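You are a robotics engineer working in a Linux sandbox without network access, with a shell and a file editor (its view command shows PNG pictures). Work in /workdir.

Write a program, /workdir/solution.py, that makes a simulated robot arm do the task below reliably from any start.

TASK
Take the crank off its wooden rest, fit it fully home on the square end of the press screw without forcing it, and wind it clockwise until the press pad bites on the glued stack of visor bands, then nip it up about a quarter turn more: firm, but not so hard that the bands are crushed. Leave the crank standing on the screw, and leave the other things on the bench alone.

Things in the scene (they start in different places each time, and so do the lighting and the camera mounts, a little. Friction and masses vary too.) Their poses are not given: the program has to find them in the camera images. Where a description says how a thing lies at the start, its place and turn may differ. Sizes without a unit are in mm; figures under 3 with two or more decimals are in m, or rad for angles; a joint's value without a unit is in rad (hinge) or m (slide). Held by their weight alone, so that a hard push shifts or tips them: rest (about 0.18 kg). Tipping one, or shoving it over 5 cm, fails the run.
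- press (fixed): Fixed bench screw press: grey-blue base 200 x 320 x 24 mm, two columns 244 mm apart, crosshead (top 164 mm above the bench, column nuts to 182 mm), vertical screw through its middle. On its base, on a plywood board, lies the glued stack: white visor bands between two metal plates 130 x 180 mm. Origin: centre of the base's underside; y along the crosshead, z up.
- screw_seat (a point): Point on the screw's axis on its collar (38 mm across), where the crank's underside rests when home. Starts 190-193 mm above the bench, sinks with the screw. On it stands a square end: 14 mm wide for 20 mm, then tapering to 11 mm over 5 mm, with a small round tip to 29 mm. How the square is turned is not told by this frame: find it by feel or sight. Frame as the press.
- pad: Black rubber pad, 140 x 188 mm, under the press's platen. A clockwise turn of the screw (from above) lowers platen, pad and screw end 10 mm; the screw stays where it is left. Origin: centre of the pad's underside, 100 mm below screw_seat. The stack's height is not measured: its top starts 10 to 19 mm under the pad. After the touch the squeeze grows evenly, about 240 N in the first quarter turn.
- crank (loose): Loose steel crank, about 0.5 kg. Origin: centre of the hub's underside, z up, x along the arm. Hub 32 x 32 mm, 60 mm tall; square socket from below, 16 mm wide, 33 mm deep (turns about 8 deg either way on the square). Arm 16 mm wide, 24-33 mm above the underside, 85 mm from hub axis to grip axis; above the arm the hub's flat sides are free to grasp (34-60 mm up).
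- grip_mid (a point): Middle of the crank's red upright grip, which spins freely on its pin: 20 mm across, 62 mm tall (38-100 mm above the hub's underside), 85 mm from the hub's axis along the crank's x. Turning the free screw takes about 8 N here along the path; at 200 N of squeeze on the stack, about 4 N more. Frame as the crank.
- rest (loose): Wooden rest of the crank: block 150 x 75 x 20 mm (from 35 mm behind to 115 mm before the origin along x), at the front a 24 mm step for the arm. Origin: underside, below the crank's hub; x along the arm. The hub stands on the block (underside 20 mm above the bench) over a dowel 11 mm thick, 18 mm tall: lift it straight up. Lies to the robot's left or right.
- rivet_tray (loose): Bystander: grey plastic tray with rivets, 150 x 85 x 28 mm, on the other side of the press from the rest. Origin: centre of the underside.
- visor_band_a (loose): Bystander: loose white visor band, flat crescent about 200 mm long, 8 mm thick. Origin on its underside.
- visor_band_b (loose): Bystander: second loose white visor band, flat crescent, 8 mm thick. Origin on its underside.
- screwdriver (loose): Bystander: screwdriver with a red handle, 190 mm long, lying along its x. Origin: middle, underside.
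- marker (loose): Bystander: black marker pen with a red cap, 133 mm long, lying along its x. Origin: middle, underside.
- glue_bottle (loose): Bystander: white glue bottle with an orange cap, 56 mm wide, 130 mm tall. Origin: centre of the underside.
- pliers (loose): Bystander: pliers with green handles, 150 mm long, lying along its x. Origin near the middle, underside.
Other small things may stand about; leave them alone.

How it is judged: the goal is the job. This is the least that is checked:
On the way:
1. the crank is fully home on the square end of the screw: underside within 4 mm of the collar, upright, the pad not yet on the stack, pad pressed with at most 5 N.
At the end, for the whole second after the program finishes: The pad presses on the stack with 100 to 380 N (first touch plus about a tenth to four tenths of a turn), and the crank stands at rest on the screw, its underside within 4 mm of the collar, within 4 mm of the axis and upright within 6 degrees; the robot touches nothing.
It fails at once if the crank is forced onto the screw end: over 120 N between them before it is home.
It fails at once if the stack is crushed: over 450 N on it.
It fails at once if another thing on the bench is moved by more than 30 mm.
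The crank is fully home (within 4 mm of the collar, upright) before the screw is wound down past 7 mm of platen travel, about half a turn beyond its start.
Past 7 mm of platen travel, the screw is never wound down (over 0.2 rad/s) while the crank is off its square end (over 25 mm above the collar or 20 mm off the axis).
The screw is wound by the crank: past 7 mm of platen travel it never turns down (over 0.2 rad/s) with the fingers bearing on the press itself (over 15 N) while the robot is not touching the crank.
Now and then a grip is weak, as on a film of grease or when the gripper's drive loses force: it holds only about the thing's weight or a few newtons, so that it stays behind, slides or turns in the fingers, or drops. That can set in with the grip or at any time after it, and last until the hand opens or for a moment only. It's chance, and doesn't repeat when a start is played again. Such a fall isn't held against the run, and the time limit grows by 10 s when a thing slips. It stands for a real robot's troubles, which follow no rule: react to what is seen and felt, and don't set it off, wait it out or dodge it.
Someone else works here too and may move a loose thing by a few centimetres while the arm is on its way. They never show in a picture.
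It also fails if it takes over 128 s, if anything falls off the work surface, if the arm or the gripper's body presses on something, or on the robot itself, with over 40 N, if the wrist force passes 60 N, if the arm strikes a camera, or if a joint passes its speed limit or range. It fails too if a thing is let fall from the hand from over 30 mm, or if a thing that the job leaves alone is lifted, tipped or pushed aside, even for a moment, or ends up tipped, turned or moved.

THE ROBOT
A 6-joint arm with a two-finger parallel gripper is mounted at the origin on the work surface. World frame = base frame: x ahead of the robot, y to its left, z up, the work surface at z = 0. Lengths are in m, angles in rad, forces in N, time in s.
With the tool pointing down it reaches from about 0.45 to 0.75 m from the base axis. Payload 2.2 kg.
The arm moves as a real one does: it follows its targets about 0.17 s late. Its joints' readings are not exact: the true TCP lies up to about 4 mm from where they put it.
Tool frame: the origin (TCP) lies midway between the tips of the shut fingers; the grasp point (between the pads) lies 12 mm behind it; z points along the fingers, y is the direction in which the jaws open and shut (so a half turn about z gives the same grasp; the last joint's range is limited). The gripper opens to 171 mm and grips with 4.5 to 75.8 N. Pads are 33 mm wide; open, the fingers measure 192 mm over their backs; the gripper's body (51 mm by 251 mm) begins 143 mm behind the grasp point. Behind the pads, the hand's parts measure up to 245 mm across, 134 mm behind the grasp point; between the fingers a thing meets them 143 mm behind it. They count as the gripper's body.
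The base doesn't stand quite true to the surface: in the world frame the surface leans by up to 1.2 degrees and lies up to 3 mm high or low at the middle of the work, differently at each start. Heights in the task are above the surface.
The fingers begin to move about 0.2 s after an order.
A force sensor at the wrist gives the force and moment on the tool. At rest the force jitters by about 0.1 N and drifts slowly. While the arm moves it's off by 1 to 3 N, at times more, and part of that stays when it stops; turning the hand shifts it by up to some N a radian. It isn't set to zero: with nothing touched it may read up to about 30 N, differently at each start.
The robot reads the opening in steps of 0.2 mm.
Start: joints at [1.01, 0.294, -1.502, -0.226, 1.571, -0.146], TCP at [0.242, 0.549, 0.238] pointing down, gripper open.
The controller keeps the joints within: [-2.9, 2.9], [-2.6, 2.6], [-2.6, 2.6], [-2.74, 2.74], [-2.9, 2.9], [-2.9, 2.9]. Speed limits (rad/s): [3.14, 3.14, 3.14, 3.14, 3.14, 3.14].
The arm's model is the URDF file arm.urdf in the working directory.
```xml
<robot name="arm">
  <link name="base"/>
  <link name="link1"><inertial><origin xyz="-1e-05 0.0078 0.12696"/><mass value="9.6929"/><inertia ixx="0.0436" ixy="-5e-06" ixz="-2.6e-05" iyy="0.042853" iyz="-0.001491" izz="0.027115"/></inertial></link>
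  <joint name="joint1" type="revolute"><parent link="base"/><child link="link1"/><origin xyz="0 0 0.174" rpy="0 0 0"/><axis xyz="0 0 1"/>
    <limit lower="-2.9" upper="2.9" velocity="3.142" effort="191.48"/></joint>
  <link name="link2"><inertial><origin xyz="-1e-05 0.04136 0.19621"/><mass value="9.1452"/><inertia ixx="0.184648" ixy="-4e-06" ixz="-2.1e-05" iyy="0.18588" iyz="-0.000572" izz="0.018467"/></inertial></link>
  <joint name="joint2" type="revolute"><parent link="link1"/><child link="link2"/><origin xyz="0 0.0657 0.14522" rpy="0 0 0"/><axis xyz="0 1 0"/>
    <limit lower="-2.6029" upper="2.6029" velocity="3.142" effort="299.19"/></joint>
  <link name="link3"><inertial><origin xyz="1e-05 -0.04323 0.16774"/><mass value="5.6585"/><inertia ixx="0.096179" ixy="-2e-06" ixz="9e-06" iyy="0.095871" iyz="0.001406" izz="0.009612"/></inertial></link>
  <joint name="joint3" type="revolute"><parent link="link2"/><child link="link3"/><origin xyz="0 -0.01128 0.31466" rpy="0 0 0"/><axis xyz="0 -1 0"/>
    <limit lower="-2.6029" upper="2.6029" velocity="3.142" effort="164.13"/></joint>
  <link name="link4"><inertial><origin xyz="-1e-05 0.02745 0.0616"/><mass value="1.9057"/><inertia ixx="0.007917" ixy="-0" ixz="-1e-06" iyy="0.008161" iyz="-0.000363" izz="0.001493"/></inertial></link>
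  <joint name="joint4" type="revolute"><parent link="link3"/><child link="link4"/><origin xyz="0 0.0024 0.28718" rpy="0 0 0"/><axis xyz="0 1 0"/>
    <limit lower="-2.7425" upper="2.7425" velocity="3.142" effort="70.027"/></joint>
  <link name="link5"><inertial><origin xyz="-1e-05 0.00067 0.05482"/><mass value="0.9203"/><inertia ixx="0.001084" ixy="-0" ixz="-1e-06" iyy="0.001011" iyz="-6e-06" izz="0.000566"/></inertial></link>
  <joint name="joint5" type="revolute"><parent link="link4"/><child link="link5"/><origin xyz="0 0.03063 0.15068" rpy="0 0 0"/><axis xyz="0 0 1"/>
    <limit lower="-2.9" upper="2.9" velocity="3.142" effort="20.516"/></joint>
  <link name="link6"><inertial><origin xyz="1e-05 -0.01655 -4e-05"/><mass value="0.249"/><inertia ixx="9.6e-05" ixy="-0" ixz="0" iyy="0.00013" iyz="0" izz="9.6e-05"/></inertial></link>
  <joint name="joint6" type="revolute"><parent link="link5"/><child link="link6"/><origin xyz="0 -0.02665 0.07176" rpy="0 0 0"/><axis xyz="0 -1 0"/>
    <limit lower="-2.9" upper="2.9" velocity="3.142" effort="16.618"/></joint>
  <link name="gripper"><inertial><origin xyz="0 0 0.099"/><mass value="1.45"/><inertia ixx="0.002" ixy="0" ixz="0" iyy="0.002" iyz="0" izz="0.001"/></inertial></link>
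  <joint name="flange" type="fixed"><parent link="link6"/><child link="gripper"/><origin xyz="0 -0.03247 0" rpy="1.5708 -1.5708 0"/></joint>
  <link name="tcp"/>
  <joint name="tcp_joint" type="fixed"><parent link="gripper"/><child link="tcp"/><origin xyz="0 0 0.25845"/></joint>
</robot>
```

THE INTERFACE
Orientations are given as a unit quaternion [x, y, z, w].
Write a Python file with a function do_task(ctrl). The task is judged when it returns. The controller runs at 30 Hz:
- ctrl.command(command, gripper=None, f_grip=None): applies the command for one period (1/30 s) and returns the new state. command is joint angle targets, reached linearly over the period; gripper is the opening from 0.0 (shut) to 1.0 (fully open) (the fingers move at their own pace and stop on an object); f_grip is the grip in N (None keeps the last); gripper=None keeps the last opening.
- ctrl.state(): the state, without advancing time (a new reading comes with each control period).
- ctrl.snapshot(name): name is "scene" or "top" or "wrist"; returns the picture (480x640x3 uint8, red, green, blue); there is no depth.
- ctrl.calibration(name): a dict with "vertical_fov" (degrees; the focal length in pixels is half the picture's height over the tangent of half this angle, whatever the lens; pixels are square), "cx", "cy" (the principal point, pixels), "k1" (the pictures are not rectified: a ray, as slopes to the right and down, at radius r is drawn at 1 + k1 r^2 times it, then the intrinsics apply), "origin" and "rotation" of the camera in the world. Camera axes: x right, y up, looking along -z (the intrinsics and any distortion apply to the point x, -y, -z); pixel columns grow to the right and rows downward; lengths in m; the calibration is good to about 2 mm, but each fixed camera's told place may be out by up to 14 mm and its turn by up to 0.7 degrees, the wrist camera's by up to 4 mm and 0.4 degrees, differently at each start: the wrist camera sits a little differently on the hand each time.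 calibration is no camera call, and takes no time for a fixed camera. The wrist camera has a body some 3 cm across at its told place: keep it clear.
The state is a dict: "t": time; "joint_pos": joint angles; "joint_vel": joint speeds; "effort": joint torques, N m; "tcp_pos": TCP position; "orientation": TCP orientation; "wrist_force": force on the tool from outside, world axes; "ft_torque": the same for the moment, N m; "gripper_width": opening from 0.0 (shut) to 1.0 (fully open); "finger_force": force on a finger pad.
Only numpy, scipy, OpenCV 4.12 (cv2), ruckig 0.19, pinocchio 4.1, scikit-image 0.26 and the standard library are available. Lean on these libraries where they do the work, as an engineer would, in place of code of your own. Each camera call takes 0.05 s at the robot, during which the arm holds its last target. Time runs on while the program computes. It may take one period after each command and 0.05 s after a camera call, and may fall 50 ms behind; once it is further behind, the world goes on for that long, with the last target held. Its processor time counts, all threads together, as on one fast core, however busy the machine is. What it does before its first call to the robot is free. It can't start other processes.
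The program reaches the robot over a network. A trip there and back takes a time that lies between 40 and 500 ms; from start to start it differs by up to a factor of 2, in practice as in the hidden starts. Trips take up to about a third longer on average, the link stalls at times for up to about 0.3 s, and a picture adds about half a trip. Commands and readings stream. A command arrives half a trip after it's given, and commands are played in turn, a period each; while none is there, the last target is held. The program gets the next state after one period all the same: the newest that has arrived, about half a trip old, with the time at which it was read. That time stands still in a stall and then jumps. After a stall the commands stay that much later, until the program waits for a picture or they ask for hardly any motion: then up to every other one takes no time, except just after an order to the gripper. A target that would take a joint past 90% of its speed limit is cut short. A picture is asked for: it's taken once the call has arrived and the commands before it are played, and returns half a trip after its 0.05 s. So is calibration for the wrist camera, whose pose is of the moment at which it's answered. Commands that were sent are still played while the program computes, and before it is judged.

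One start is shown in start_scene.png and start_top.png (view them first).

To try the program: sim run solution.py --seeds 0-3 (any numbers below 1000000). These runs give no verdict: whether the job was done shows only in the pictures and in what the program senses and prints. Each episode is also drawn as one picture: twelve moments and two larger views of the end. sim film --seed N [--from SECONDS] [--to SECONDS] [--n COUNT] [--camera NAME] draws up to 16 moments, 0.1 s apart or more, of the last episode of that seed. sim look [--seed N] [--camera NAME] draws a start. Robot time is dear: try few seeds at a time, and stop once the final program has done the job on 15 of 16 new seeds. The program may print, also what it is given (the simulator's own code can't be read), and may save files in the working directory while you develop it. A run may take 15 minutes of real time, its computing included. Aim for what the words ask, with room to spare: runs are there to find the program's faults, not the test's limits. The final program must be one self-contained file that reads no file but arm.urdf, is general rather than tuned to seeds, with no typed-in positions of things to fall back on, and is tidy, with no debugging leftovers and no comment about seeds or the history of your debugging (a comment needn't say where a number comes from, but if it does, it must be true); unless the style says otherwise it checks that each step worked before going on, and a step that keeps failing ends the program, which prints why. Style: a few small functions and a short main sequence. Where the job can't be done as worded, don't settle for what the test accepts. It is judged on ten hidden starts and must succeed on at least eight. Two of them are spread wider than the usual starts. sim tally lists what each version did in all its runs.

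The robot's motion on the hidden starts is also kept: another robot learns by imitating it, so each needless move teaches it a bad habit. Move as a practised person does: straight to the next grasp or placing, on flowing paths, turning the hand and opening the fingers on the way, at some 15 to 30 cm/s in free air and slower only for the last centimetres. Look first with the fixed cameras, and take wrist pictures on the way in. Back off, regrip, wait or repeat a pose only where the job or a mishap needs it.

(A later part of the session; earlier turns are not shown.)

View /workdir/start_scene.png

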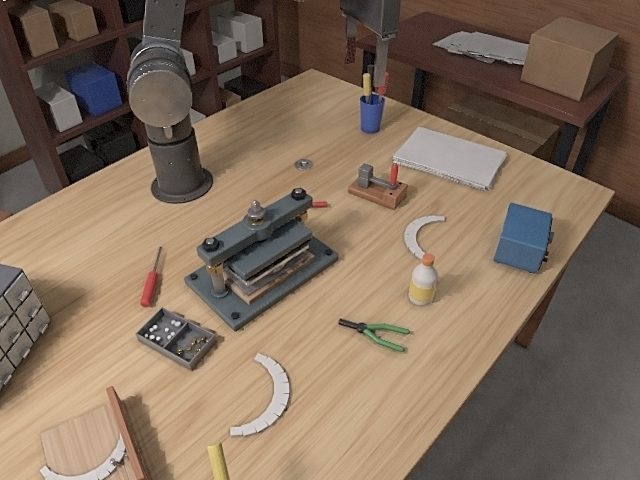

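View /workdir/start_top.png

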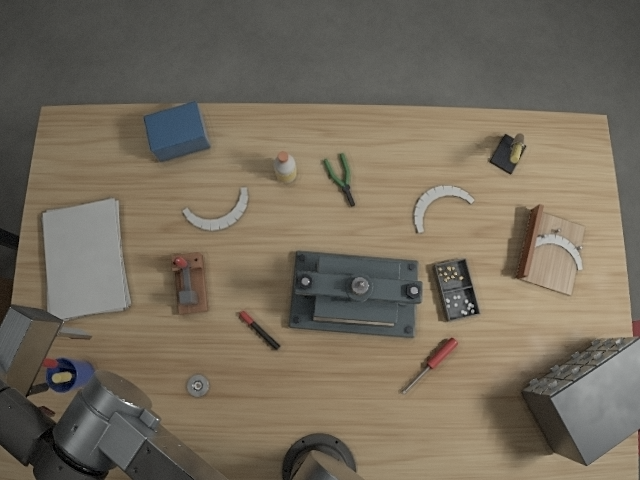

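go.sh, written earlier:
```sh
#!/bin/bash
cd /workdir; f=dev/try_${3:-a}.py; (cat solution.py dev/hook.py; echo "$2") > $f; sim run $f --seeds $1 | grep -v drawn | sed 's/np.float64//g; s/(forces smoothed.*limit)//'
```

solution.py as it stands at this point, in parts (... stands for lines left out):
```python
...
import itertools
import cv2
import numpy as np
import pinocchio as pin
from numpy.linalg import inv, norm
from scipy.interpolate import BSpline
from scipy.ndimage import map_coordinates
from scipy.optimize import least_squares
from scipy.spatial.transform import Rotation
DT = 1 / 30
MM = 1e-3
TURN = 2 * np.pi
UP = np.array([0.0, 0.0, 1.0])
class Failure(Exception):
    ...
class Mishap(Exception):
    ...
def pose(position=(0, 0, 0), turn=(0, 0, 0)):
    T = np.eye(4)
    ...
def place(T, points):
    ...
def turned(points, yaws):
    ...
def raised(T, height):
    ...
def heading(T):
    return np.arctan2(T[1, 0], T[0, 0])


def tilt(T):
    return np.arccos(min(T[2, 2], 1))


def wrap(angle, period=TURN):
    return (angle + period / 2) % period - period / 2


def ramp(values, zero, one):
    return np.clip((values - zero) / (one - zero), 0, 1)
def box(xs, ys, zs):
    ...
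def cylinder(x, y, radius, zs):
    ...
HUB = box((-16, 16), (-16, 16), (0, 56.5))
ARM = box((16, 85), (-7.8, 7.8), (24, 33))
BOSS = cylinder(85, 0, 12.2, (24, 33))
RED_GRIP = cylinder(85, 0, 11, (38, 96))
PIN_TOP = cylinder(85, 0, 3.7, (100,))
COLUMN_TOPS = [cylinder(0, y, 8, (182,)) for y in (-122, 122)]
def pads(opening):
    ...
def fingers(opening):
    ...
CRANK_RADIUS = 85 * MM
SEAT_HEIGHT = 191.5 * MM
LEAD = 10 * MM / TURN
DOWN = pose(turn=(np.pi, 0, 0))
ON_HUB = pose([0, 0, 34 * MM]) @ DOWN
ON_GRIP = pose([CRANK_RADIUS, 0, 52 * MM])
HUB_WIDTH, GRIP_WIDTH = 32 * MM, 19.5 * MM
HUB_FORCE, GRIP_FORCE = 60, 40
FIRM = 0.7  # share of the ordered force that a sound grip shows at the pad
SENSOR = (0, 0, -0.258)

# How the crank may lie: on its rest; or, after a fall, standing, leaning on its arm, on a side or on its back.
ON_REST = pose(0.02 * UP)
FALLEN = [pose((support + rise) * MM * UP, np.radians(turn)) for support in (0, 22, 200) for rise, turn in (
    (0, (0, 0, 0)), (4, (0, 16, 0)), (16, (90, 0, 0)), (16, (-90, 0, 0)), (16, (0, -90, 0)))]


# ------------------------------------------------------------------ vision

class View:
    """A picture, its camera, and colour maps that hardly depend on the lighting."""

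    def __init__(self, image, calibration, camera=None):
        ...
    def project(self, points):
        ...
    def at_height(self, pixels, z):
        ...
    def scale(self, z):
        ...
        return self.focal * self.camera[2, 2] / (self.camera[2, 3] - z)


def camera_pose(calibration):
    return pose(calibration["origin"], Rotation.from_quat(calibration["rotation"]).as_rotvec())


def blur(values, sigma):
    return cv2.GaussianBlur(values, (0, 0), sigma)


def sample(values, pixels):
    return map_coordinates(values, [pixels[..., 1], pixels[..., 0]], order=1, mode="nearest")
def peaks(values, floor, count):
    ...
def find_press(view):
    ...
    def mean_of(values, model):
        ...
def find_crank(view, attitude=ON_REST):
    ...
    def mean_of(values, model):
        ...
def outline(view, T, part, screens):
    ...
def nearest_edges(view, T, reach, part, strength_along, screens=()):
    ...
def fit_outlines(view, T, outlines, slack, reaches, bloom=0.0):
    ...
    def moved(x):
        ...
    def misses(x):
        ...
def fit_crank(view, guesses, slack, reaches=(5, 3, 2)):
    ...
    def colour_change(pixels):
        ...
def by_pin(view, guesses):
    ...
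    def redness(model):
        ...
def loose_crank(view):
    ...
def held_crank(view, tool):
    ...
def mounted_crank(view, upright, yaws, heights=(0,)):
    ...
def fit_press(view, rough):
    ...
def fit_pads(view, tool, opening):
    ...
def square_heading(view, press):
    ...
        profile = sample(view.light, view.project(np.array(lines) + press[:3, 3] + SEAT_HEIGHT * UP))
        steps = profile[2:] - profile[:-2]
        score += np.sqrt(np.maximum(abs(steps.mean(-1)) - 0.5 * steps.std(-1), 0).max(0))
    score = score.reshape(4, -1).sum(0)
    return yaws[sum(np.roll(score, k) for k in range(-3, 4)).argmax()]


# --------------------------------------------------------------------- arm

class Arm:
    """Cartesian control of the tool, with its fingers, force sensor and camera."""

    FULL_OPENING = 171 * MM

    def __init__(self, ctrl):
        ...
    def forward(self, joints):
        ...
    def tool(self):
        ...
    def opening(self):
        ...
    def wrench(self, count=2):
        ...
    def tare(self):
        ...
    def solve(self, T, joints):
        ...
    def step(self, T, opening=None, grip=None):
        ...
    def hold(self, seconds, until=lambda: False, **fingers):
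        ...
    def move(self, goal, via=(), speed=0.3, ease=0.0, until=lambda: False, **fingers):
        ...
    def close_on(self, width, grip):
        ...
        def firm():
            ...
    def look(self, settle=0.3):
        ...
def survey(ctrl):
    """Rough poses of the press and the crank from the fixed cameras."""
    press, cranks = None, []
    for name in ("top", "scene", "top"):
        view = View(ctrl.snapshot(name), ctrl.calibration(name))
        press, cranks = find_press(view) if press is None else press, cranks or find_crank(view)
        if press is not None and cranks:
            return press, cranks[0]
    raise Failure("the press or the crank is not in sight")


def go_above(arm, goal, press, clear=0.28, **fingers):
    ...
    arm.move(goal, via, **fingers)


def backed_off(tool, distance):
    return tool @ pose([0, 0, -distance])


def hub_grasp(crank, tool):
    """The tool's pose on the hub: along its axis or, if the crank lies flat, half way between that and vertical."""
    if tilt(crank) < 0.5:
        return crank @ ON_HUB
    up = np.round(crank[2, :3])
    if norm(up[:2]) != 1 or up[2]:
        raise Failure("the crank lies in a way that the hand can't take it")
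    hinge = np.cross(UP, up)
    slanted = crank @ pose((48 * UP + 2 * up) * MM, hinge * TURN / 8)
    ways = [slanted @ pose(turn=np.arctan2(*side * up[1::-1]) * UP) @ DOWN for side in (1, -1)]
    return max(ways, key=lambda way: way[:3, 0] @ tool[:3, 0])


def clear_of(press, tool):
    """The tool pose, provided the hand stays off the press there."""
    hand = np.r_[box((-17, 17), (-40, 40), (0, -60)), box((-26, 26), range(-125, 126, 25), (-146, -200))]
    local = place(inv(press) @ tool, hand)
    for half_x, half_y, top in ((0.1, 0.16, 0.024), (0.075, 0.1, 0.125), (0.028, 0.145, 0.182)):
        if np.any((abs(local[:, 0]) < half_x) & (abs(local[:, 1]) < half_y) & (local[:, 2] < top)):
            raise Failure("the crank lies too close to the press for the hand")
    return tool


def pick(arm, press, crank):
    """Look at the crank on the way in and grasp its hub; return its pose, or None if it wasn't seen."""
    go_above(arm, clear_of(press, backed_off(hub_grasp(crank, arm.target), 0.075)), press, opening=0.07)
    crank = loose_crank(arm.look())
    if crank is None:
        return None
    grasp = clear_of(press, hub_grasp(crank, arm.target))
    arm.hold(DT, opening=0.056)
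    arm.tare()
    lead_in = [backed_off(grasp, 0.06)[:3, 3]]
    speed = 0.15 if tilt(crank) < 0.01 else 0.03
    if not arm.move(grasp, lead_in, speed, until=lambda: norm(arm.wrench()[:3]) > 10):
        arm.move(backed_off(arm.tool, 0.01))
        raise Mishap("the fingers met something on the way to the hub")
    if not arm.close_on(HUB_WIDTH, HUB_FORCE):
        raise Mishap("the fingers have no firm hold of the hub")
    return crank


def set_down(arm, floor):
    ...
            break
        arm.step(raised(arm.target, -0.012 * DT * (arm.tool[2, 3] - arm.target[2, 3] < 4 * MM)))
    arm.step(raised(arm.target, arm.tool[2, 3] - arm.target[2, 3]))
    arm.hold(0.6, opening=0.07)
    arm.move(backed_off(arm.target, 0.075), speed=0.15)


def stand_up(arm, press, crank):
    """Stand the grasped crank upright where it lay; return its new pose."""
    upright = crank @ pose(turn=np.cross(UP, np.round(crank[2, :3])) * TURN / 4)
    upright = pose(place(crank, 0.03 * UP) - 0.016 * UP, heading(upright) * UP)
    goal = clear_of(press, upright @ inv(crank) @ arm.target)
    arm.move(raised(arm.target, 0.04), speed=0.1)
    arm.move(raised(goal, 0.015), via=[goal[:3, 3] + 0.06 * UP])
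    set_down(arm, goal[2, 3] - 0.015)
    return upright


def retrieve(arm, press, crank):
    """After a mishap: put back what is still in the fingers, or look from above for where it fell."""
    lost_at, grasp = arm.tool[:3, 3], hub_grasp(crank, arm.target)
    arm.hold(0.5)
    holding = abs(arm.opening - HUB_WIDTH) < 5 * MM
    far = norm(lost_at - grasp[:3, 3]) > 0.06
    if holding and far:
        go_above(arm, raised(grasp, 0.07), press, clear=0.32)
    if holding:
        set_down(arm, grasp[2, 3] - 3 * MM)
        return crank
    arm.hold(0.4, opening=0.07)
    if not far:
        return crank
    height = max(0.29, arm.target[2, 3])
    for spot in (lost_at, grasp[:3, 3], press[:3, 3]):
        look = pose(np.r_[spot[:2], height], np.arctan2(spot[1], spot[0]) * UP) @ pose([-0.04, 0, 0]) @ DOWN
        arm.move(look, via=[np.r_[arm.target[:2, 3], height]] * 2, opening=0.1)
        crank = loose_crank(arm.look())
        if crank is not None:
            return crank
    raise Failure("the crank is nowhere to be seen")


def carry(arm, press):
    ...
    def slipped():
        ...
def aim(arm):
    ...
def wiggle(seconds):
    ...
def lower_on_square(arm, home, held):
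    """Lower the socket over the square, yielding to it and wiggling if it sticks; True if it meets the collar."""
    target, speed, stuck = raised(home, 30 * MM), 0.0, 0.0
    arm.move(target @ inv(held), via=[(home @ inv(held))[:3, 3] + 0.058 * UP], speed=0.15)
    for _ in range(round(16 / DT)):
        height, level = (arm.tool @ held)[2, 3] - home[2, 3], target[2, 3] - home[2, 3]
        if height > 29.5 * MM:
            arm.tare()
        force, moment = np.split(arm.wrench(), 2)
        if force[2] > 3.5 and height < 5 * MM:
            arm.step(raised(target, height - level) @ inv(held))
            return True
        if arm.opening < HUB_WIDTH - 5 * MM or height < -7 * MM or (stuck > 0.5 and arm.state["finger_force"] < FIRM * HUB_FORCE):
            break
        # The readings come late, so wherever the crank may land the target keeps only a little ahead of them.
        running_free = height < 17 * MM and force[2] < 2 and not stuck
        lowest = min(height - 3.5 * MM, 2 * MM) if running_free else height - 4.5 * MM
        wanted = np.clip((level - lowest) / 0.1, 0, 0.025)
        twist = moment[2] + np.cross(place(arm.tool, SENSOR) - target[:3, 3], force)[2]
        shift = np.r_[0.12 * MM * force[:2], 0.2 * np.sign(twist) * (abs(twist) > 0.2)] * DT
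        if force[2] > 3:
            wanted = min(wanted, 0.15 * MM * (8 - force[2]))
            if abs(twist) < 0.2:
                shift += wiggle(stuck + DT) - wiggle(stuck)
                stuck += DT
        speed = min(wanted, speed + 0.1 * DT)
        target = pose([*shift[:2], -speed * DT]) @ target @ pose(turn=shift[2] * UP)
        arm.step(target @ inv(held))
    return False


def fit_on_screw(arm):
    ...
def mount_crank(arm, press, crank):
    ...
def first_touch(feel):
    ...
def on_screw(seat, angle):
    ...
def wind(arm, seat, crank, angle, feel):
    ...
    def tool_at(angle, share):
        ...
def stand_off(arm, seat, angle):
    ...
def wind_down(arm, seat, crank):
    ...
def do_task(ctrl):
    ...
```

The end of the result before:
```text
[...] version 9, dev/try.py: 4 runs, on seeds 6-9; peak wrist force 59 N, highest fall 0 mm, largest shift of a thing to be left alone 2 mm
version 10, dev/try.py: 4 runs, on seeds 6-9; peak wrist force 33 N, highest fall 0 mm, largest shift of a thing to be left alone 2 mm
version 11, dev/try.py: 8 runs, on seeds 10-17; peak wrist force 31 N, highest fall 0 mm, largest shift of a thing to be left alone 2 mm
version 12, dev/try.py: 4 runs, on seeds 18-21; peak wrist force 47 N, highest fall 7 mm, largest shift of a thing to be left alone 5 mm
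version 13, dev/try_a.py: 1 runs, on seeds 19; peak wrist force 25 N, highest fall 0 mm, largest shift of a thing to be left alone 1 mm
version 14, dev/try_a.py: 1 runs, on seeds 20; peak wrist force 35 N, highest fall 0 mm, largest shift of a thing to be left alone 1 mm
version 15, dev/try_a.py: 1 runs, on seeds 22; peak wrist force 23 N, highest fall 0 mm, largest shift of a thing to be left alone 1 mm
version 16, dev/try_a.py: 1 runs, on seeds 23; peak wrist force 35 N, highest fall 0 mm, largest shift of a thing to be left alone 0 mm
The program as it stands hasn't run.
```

```bash
cd /workdir && cat -n solution.py | sed -n 700,820p; awk 'length>120{print FILENAME": "FNR}' solution.py
```

```text
   700	        sagged = on_screw(seat, angle) @ pose(share * sag[:3, 3], share * pin.log3(sag[:3, :3]))
   701	        return sagged @ ON_GRIP @ pose(turn=(angle - heading(seat)) * UP) @ hand
   702	
   703	    grasp = tool_at(angle, 1)
   704	    from_above = arm.target[2, 3] > grasp[2, 3] + 0.04
   705	    via = [np.r_[grasp[:2, 3], arm.target[2, 3] - drop] for drop in (0, 0.02) if from_above]
   706	    arm.move(grasp, via, speed=0.2, opening=0.05)
   707	    arm.hold(0.5, opening=0, grip=GRIP_FORCE)
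   708	    arm.tare()
   709	    if not arm.close_on(GRIP_WIDTH, GRIP_FORCE):
   710	        return angle, False
   711	    felt = driven = angle
   712	    rate, lift, waited, give = 0.0, 0.0, 0.0, np.zeros(3)
   713	    for tick in range(round(30 / DT)):
   714	        spoke = arm.tool[:3, 3] - seat[:3, 3]
   715	        felt += wrap(heading(seat) - np.arctan2(spoke[1], spoke[0]) - felt)
   716	        outward, backward, _ = on_screw(seat, felt)[:3, :3].T
   717	        force = arm.wrench(1)[:3]
   718	        if force @ backward > 4.5 and felt > driven + 0.005:
   719	            feel.append((felt, force @ backward))
   720	            driven = felt
   721	        if abs(arm.opening - GRIP_WIDTH) > 4 * MM or felt > driven + 0.6:
   722	            feel[:] = [each for each in feel if each[0] < driven - 0.4]
   723	            return driven, False
   724	        touch = first_touch(feel)
   725	        if touch is None and felt > 2.35 * TURN:
   726	            raise Failure("the pad never met the stack")
   727	        left = TURN if touch is None else touch + TURN / 4 - angle
   728	        waited = waited + DT if left < 0.03 else 0
   729	        if waited > 0.8 or (waited and angle - felt < 0.13):
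   730	            arm.move(pose(give) @ tool_at(angle - 0.14, 0))  # ease the load, or the crank kicks back when let go
   731	            return felt, True
   732	        binding = outward * (force @ outward) + UP * (force[2] - np.clip(force[2], -8, 5))
   733	        wanted = min(np.sqrt(4 * max(left, 0)), 1.3 * ramp(angle - felt, 0.95, 0.7), 1.3 * ramp(norm(binding), 32, 15))
   734	        rate += np.clip(wanted - rate, -4 * DT, 2 * DT)
   735	        angle += rate * DT
   736	        give += 0.1 * MM * binding * DT
   737	        # The hub rides just off the collar, so that it can't bind on it, and is set down during the nip.
   738	        lift += np.clip(2 * MM * ramp(left, 0.1, 0.7) - lift, -6 * MM * DT, 6 * MM * DT)
   739	        arm.step(pose(give + lift * UP) @ tool_at(angle, ramp(tick * DT, 0.5, 0)))
   740	    raise Failure("the screw binds")
   741	
   742	
   743	def stand_off(arm, seat, angle):
   744	    """Let go of the grip, withdraw, and look; return the crank's pose and the angle it is wound to."""
   745	    arm.hold(0.4, opening=0.05)
   746	    above = pose(on_screw(seat, angle)[:3, 3], heading(arm.target) * UP) @ pose([-0.05, 0, 0.12]) @ DOWN
   747	    arm.move(above, via=[np.r_[arm.target[:2, 3], above[2, 3] - drop] for drop in (0.01, 0)], speed=0.25, opening=0.11)
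   748	    crank = mounted_crank(arm.look(), on_screw(seat, angle), range(-45, 46))
   749	    if crank is None:
   750	        raise Failure("the crank is not seen on the screw")
   751	    return crank, angle + wrap(heading(seat) - heading(crank) - angle)
   752	
   753	
   754	def wind_down(arm, seat, crank):
   755	    """Wind and nip, taking the grip again if it slips or if the crank is left askew."""
   756	    angle, feel = 0.0, []
   757	    for _ in range(5):
   758	        angle, nipped = wind(arm, seat, crank, angle, feel)
   759	        crank, angle = stand_off(arm, seat, angle)
   760	        if nipped and tilt(crank) < np.radians(4):
   761	            return
   762	        print("the crank stands askew" if nipped else "the red grip slipped")
   763	    raise Failure("the screw could not be wound home")
   764	
   765	
   766	def do_task(ctrl):
   767	    arm = Arm(ctrl)
   768	    try:
   769	        press, crank = survey(ctrl)
   770	        seat, crank = mount_crank(arm, press, crank)
   771	        wind_down(arm, seat, crank)
   772	        print("done: the stack is nipped and the crank stands on the screw")
   773	    except Failure as failure:
   774	        print("stopped:", failure)
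solution.py: 601
```

```bash
cd /workdir && dev/go.sh 24 "
ST={'open':False}
def FAULT(s):
    if since('carry')>1.3 and not ST['open']:
        if s.g and s.g>0.2: ST['open']=True; return None
        return {'f':4.5}
"
```

```text
seed 24: ran (48.95 s, 0.28 s of it while the program computed)
  peaks : {'wrist_N': 20.18, 'joint_speed': 0.34}
  printed:
     loose [554.32 246.3   22.18   0.    -0.   -46.02] [0.91]
    the crank slipped on the way to the press
     loose [557.21 247.36  22.66   0.    -0.   -37.3 ] [0.94]
     held [-1.72  0.02 -0.53  0.4   0.25 -0.36] [0.91]
     lowered True [-0.23 -1.02  1.53  0.    0.   -0.  ] at [602.5 -70. ] 4.6
     mounted [-0.82 -0.82  1.53  0.34  1.09  1.73] [0.84]
     wound True 1.934 touch 1.689 F ((8.8), (14.7))
     mounted [-0.44 -0.43  0.78  0.02 -0.97  5.58] [0.92]
    done: the stack is nipped and the crank stands on the screw
    dev/logs/1799219794906.pkl
1 run
```

```bash
cd /workdir && dev/go.sh 25 "
ST={'open':False}
def FAULT(s):
    if since('carry')>1.9 and not ST['open']:
        if s.g and s.g>0.2: ST['open']=True; return None
        return {'f':4.5}
"
```

```text
seed 25: ran (27.83 s, 0.24 s of it while the program computed)
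  peaks : {'wrist_N': 30.7, 'joint_speed': 0.47}
  printed:
     loose [488.69 367.41  19.68   0.     0.    11.65] [0.9]
     held [-6.58  0.11 -4.32 -0.21  7.75  0.04] [0.94]
     lowered True [ 0.06 -0.02  2.26  0.    0.   -0.  ] at [568.01  75.75] 4.5
     mounted [-0.23 -0.32  1.32 -0.4   1.29 -0.13] [0.84]
     wound True 1.585 touch 1.34 F ((8.8), (13.8))
     mounted [-0.34  0.52  0.04  0.36 -0.15  3.21] [0.88]
    done: the stack is nipped and the crank stands on the screw
    dev/logs/1799219843266.pkl
1 run
```

```bash
cd /workdir && dev/go.sh 26 "
def FAULT(s):
    if 1.7<since('carry')<2.1: return {'g':0.25}
"
```

```text
seed 26: ran (13.3 s, 1.33 s of it while the program computed)
  peaks : {'wrist_N': 7.57, 'joint_speed': 0.29}
  printed:
     loose [527.21 305.69  14.35   0.    -0.   -10.96] [0.91]
    the crank has slipped in the fingers
     loose [616.8  224.9   13.64  85.09  25.22  19.15] [0.7]
    stopped: the crank lies too close to the press for the hand
    dev/logs/1799219869083.pkl
1 run
```

```bash
cd /workdir && sim film --seed 26 --from 5 --to 13.3 --n 12; python dev/show.py 1; ls -t *.png | head
```

```text
picture: /workdir/pics/part_0_26.png
z2.png
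z.png
start_scene.png
start_top.png
```

View /workdir/pics/part_0_26.png

View /workdir/z2.png

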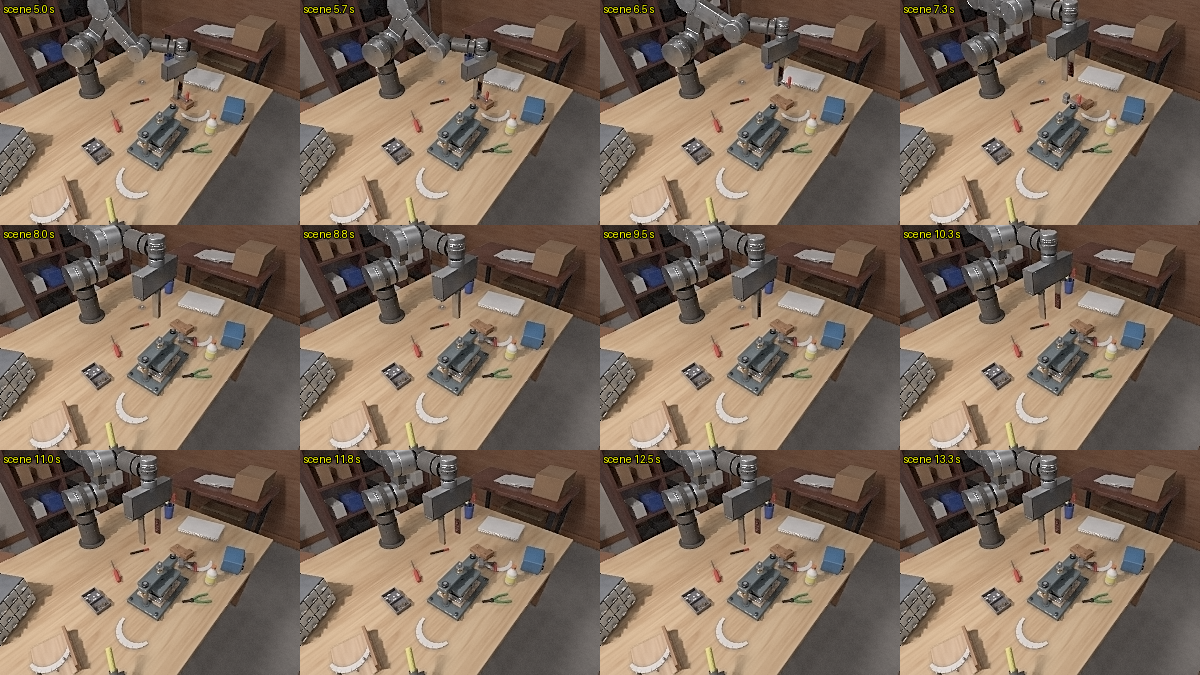

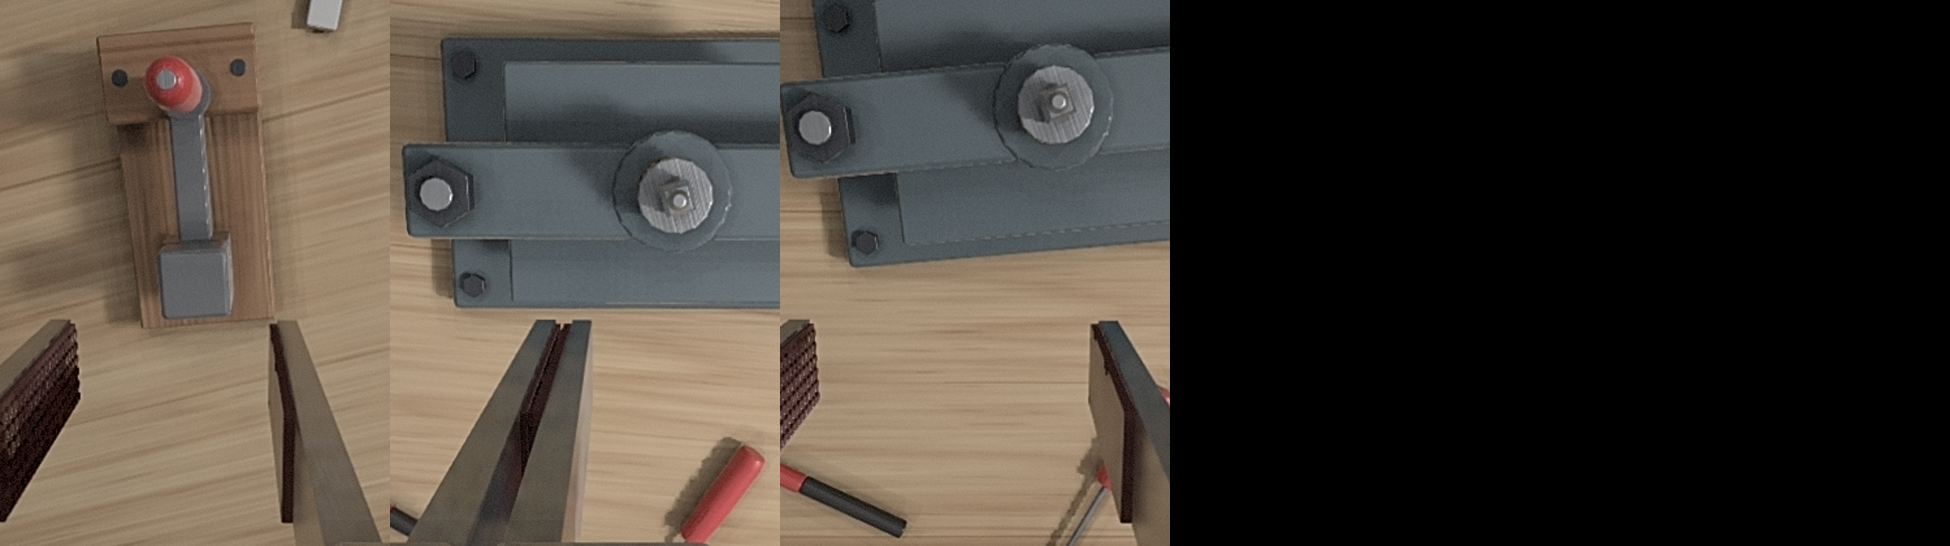

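```bash
cd /workdir && dev/go.sh 27,28 "
def FAULT(s):
    if 1.35<since('carry')<1.6: return {'g':0.23}
"
```

```text
seed 27: ran (15.64 s, 2.73 s of it while the program computed)
  peaks : {'wrist_N': 6.6, 'joint_speed': 0.21}
  printed:
     loose [469.18 432.2   23.19   0.     0.    17.45] [0.92]
    the crank slipped on the way to the press
     loose None [0.61]
     loose [554.87 283.13  26.26  87.52  27.69  26.44] [0.79]
    stopped: the crank lies too close to the press for the hand
    dev/logs/1799219919192.pkl
seed 28: ran (12.78 s, 1.32 s of it while the program computed)
  peaks : {'wrist_N': 8.09, 'joint_speed': 0.34}
  printed:
     loose [504.64 209.92  22.15   0.    -0.    -7.18] [0.85]
    the crank slipped on the way to the press
     loose [508.73 153.    21.53  87.1    4.24  -3.18] [0.84]
    stopped: the crank lies too close to the press for the hand
    dev/logs/1799219913567.pkl
2 run
```

```bash
cd /workdir && cat > dev/t30.py <<'E'
import sys,pickle,numpy as np,cv2
sys.path.insert(0,'/workdir')
from solution import *
np.set_printoptions(precision=1,suppress=True,linewidth=200)
ims=[]
for lid,c in (('1799219869083',[616.8,224.9,13.64,85.09,25.22,19.15]),('1799219919192',[554.87,283.13,26.26,87.52,27.69,26.44]),('1799219913567',[508.73,153.,21.53,87.1,4.24,-3.18])):
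    L=pickle.load(open(f'dev/logs/{lid}.pkl','rb'))
    press=find_press(View(L['shots'][0][1],L['cal']['top']))
    crank=pose(np.array(c[:3])*MM,np.radians(c[3:]))
    print('press',press[:3,3]*1e3,np.degrees(heading(press)),'crank in press',place(inv(press),crank[:3,3])*1e3)
    ims.append(L['shots'][-1][1][...,::-1])
    st=L['steps'][0][3]
    tool=pose(st['tcp_pos'],Rotation.from_quat(st['orientation']).as_rotvec())
    print('cam in tool',(inv(tool)@camera_pose(L['cal']['wrist']))[:3]*1e3)
cv2.imwrite('z.png',np.hstack(ims))
E
python dev/t30.py
```

View /workdir/z.png

```text
press [643.4 -45.7  -0. ] 4.352508888103472 crank in press [ -6.  271.9  13.6]
cam in tool [[   0.1  975.6  219.4   77.5]
 [1000.    -0.    -0.2   24. ]
 [  -0.2  219.4 -975.6 -238.7]]
press [636.8 -66.9  -0. ] -4.264992171628128 crank in press [-107.7  343.    26.3]
cam in tool [[   0.   975.6  219.4   77.5]
 [1000.     0.    -0.2   24. ]
 [  -0.2  219.4 -975.6 -238.7]]
press [599.9 -60.4  -0. ] -10.03484234127711 crank in press [-126.9  194.3   21.5]
cam in tool [[  -0.   975.6  219.4   77.5]
 [1000.     0.    -0.2   24. ]
 [  -0.2  219.4 -975.6 -238.7]]
```

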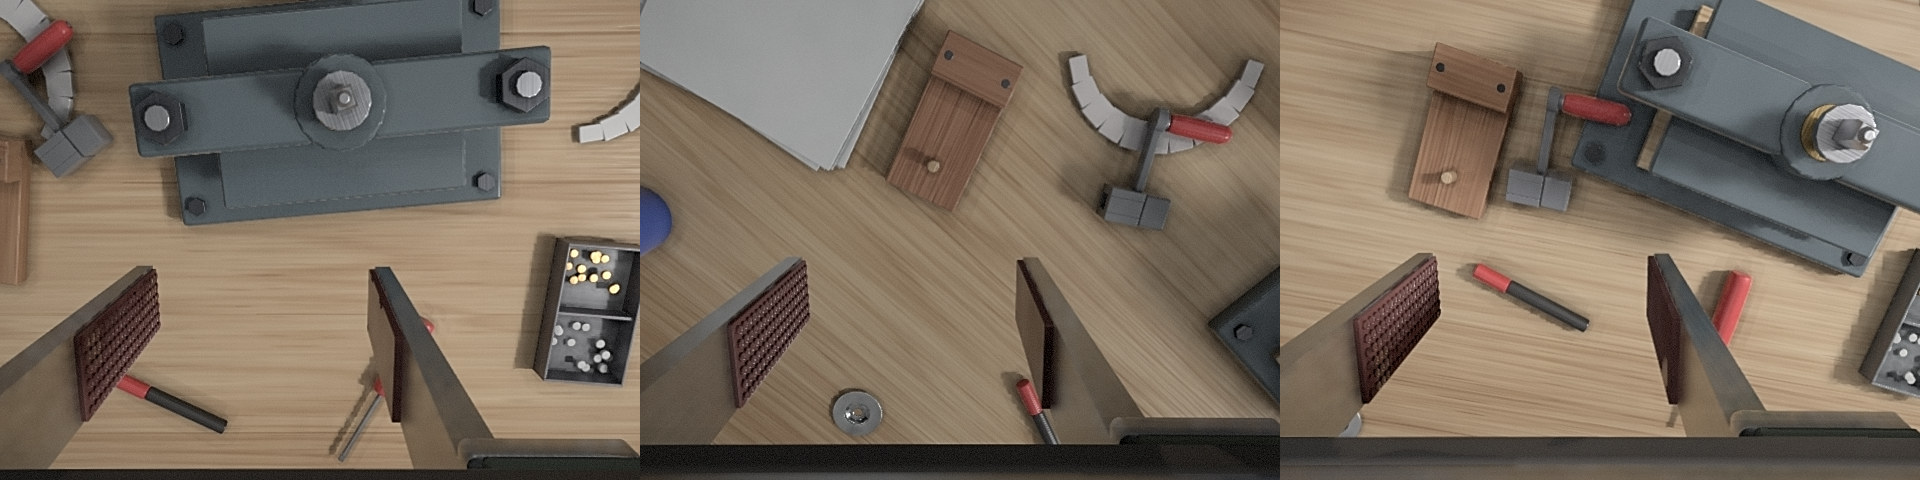

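```bash
cd /workdir && cp solution.py dev/solution_v16.py && python - <<'E'
s=open('solution.py').read()
def rep(a,b):
    global s
    assert s.count(a)==1,(s.count(a),a)
    s=s.replace(a,b)
rep('''# How the crank may lie: on its rest; or, after a fall, standing, leaning on its arm, on a side or on its back.
ON_REST = pose(0.02 * UP)
FALLEN = [pose((support + rise) * MM * UP, np.radians(turn)) for support in (0, 22, 200) for rise, turn in (
    (0, (0, 0, 0)), (4, (0, 16, 0)), (16, (90, 0, 0)), (16, (-90, 0, 0)), (16, (0, -90, 0)))]
''','''# How the crank may lie: on its rest; or, after a fall, standing, leaning on its arm or on either side.
ON_REST = pose(0.02 * UP)
LEANING = pose(4 * MM * UP, (0, np.radians(16), 0))
ON_SIDES = [pose(16 * MM * UP, (side * TURN / 4, 0, 0)) for side in (1, -1)]
FALLEN = [raised(T, support) for support in (0, 0.022, 0.2) for T in (pose(), LEANING, *ON_SIDES)]
''')
rep('''def wrap(angle''','''def bearing(point):
    return np.arctan2(point[1], point[0])


def wrap(angle''')
rep('''    return np.arctan2(T[1, 0], T[0, 0])
''','''    return bearing(T[:3, 0])
''')
rep('''# --------------------------------------------------------------------- arm
''','''def barest(view, poses, patch):
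    """The pose that lays the patch on the plainest stretch of bench."""
    pixels = view.project(np.array([place(T, patch) for T in poses]))
    colours = np.array([sample(values, pixels) for values in (view.red, view.warm, view.light / 2)])
    return poses[((colours - np.median(colours, axis=(1, 2), keepdims=True)) ** 2).sum((0, 2)).argmin()]


# --------------------------------------------------------------------- arm
''')
a=s.index('def hub_grasp'); b=s.index('def clear_of')
s=s[:a]+'''def overlooking(point, height):
    """The tool pointing down, with the point in the middle of the wrist picture."""
    return pose(np.r_[point[:2], height], bearing(point) * UP) @ pose([-0.04, 0, 0]) @ DOWN


def hub_grasp(crank):
    """The tool's pose on the hub: along its axis or, if the crank lies on a side, slanting down across it."""
    if tilt(crank) < 0.5:
        return crank @ ON_HUB
    side = np.sign(crank[2, 1])
    return crank @ pose(52 * MM * UP, (-side * np.radians(70), 0, 0)) @ pose(turn=-side * TURN / 4 * UP) @ DOWN


'''+s[b:]
s=s.replace('hub_grasp(crank, arm.target)','hub_grasp(crank)')
a=s.index('def stand_up'); b=s.index('def retrieve')
s=s[:a]+'''def stand_up(arm, press, crank):
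    """Lift the crank off its side and stand it on a bare patch of bench; return its new pose."""
    side, start, hand = np.sign(crank[2, 1]), arm.target[:3, 3], inv(crank) @ arm.target
    arm.move(backed_off(arm.target, 0.08), speed=0.1, ease=0.01)
    arm.move(overlooking(start, 0.3), via=[np.r_[start[:2], 0.3]])
    spots = [pose(turn=(bearing(press[:3, 3]) + side * angle) * UP) @ pose([reach, 0, 0])
             for angle in np.arange(0.55, 1.1, 0.04) for reach in (0.42, 0.45, 0.48, 0.51, 0.54)]
    under_crank = box(range(-40, 121, 8), range(-40, 41, 8), (0,))
    under_hand = box(range(-125, 200, 25), side * np.arange(100, 330, 25), (0,))
    crank = barest(fixed_view(arm.ctrl, "top"), spots, np.r_[under_crank, under_hand]) @ LEANING
    goal = crank @ hand
    go_above(arm, raised(goal, 0.025), press, clear=0.34)
    set_down(arm, goal[2, 3] - 0.02)
    return crank


'''+s[b:]
rep('''        look = pose(np.r_[spot[:2], height], np.arctan2(spot[1], spot[0]) * UP) @ pose([-0.04, 0, 0]) @ DOWN
        arm.move(look, via''','''        arm.move(overlooking(spot, height), via''')
rep('''        view = View(ctrl.snapshot(name), ctrl.calibration(name))
''','''        view = fixed_view(ctrl, name)
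''')
rep('''def blur(values''','''def fixed_view(ctrl, name):
    return View(ctrl.snapshot(name), ctrl.calibration(name))


def blur(values''')
rep('''        spoke = arm.tool[:3, 3] - seat[:3, 3]
        felt += wrap(heading(seat) - np.arctan2(spoke[1], spoke[0]) - felt)
''','''        felt += wrap(heading(seat) - bearing(arm.tool[:3, 3] - seat[:3, 3]) - felt)
''')
rep('''        if arm.opening < HUB_WIDTH - 5 * MM or height < -7 * MM or (stuck > 0.5 and arm.state["finger_force"] < FIRM * HUB_FORCE):
''','''        weak = stuck > 0.5 and arm.state["finger_force"] < FIRM * HUB_FORCE
        if weak or arm.opening < HUB_WIDTH - 5 * MM or height < -7 * MM:
''')
open('solution.py','w').write(s)
E
cat > dev/t31.py <<'E'
import sys,pickle,numpy as np,cv2
sys.path.insert(0,'/workdir')
from solution import *
import solution as S
np.set_printoptions(precision=2,suppress=True,linewidth=200)
ims=[]
class C:
    def __init__(s,L): s.L=L; s.st=dict(L['steps'][0][3]); s.qs=[]
    def calibration(s,n): return s.L['cal'][n]
    def snapshot(s,n): return s.L['shots'][0][1]
    def state(s): return s.st
    def command(s,q,**k): s.st=dict(s.st,joint_pos=q); s.qs.append(q); return s.st
for lid,c in (('1799219869083',[616.8,224.9,13.64,85.09,25.22,19.15]),('1799219919192',[554.87,283.13,26.26,87.52,27.69,26.44]),('1799219913567',[508.73,153.,21.53,87.1,4.24,-3.18])):
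  L=pickle.load(open(f'dev/logs/{lid}.pkl','rb'))
  v=View(L['shots'][0][1],L['cal']['top']); press=find_press(v); im=L['shots'][0][1][...,::-1].copy()
  for flip in (0,1):
    crank=pose(np.array(c[:3])*MM,np.radians(c[3:]))
    if flip: crank=crank@pose(turn=(np.pi,0,0))
    ct=C(L); arm=Arm(ct)
    try:
        arm.move(overlooking(crank[:3,3],0.29))
        go_above(arm, clear_of(press, backed_off(hub_grasp(crank), 0.075)), press)
        arm.move(clear_of(press,hub_grasp(crank)))
        n=stand_up(arm,press,crank); q1=arm.joints
        go_above(arm, clear_of(press, backed_off(hub_grasp(n), 0.075)), press); arm.move(hub_grasp(n))
        qs=np.array(ct.qs); zs=[]
        for q in qs:
            arm.forward(q); zs.append([arm.data.oMi[i].translation[2] for i in (4,5,6)])
        print(lid,flip,n[:3,3],q1,'speed',abs(np.diff(qs,axis=0)).max(0)*30,'min z',np.min(zs,0),len(qs)/30)
        cv2.polylines(im,[cv2.convexHull(np.int32(v.project(place(n,box((-16,100),(-16,16),(0,))))))],1,(0,255,0))
    except Failure as e: print(lid,flip,e)
  ims.append(im)
cv2.imwrite('z.png',np.hstack(ims))
E
python dev/t31.py
```

View /workdir/z.png

```text
1799219869083 0 the crank lies too close to the press for the hand
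1799219869083 1 [ 0.19 -0.37  0.  ] [-1.91  0.93 -1.15  0.64  2.19 -2.6 ] speed [1.46 1.43 1.64 1.31 0.71 1.66] min z [0.32 0.2  0.13] 19.9
1799219919192 0 [0.43 0.21 0.  ] [ 0.92  1.01 -1.05  0.51  0.65  2.37] speed [0.65 1.13 1.83 2.23 0.98 2.26] min z [0.31 0.2  0.13] 17.966666666666665
1799219919192 1 [ 0.33 -0.26  0.  ] [-1.47  0.93 -1.15  0.64  2.19 -2.6 ] speed [1.31 1.49 1.53 1.31 0.73 1.66] min z [0.33 0.2  0.13] 19.1
1799219913567 0 the crank lies too close to the press for the hand
1799219913567 1 [ 0.29 -0.3   0.  ] [-1.62  0.93 -1.15  0.64  2.19 -2.6 ] speed [1.37 1.25 1.53 1.31 0.71 1.66] min z [0.34 0.2  0.13] 18.9
```

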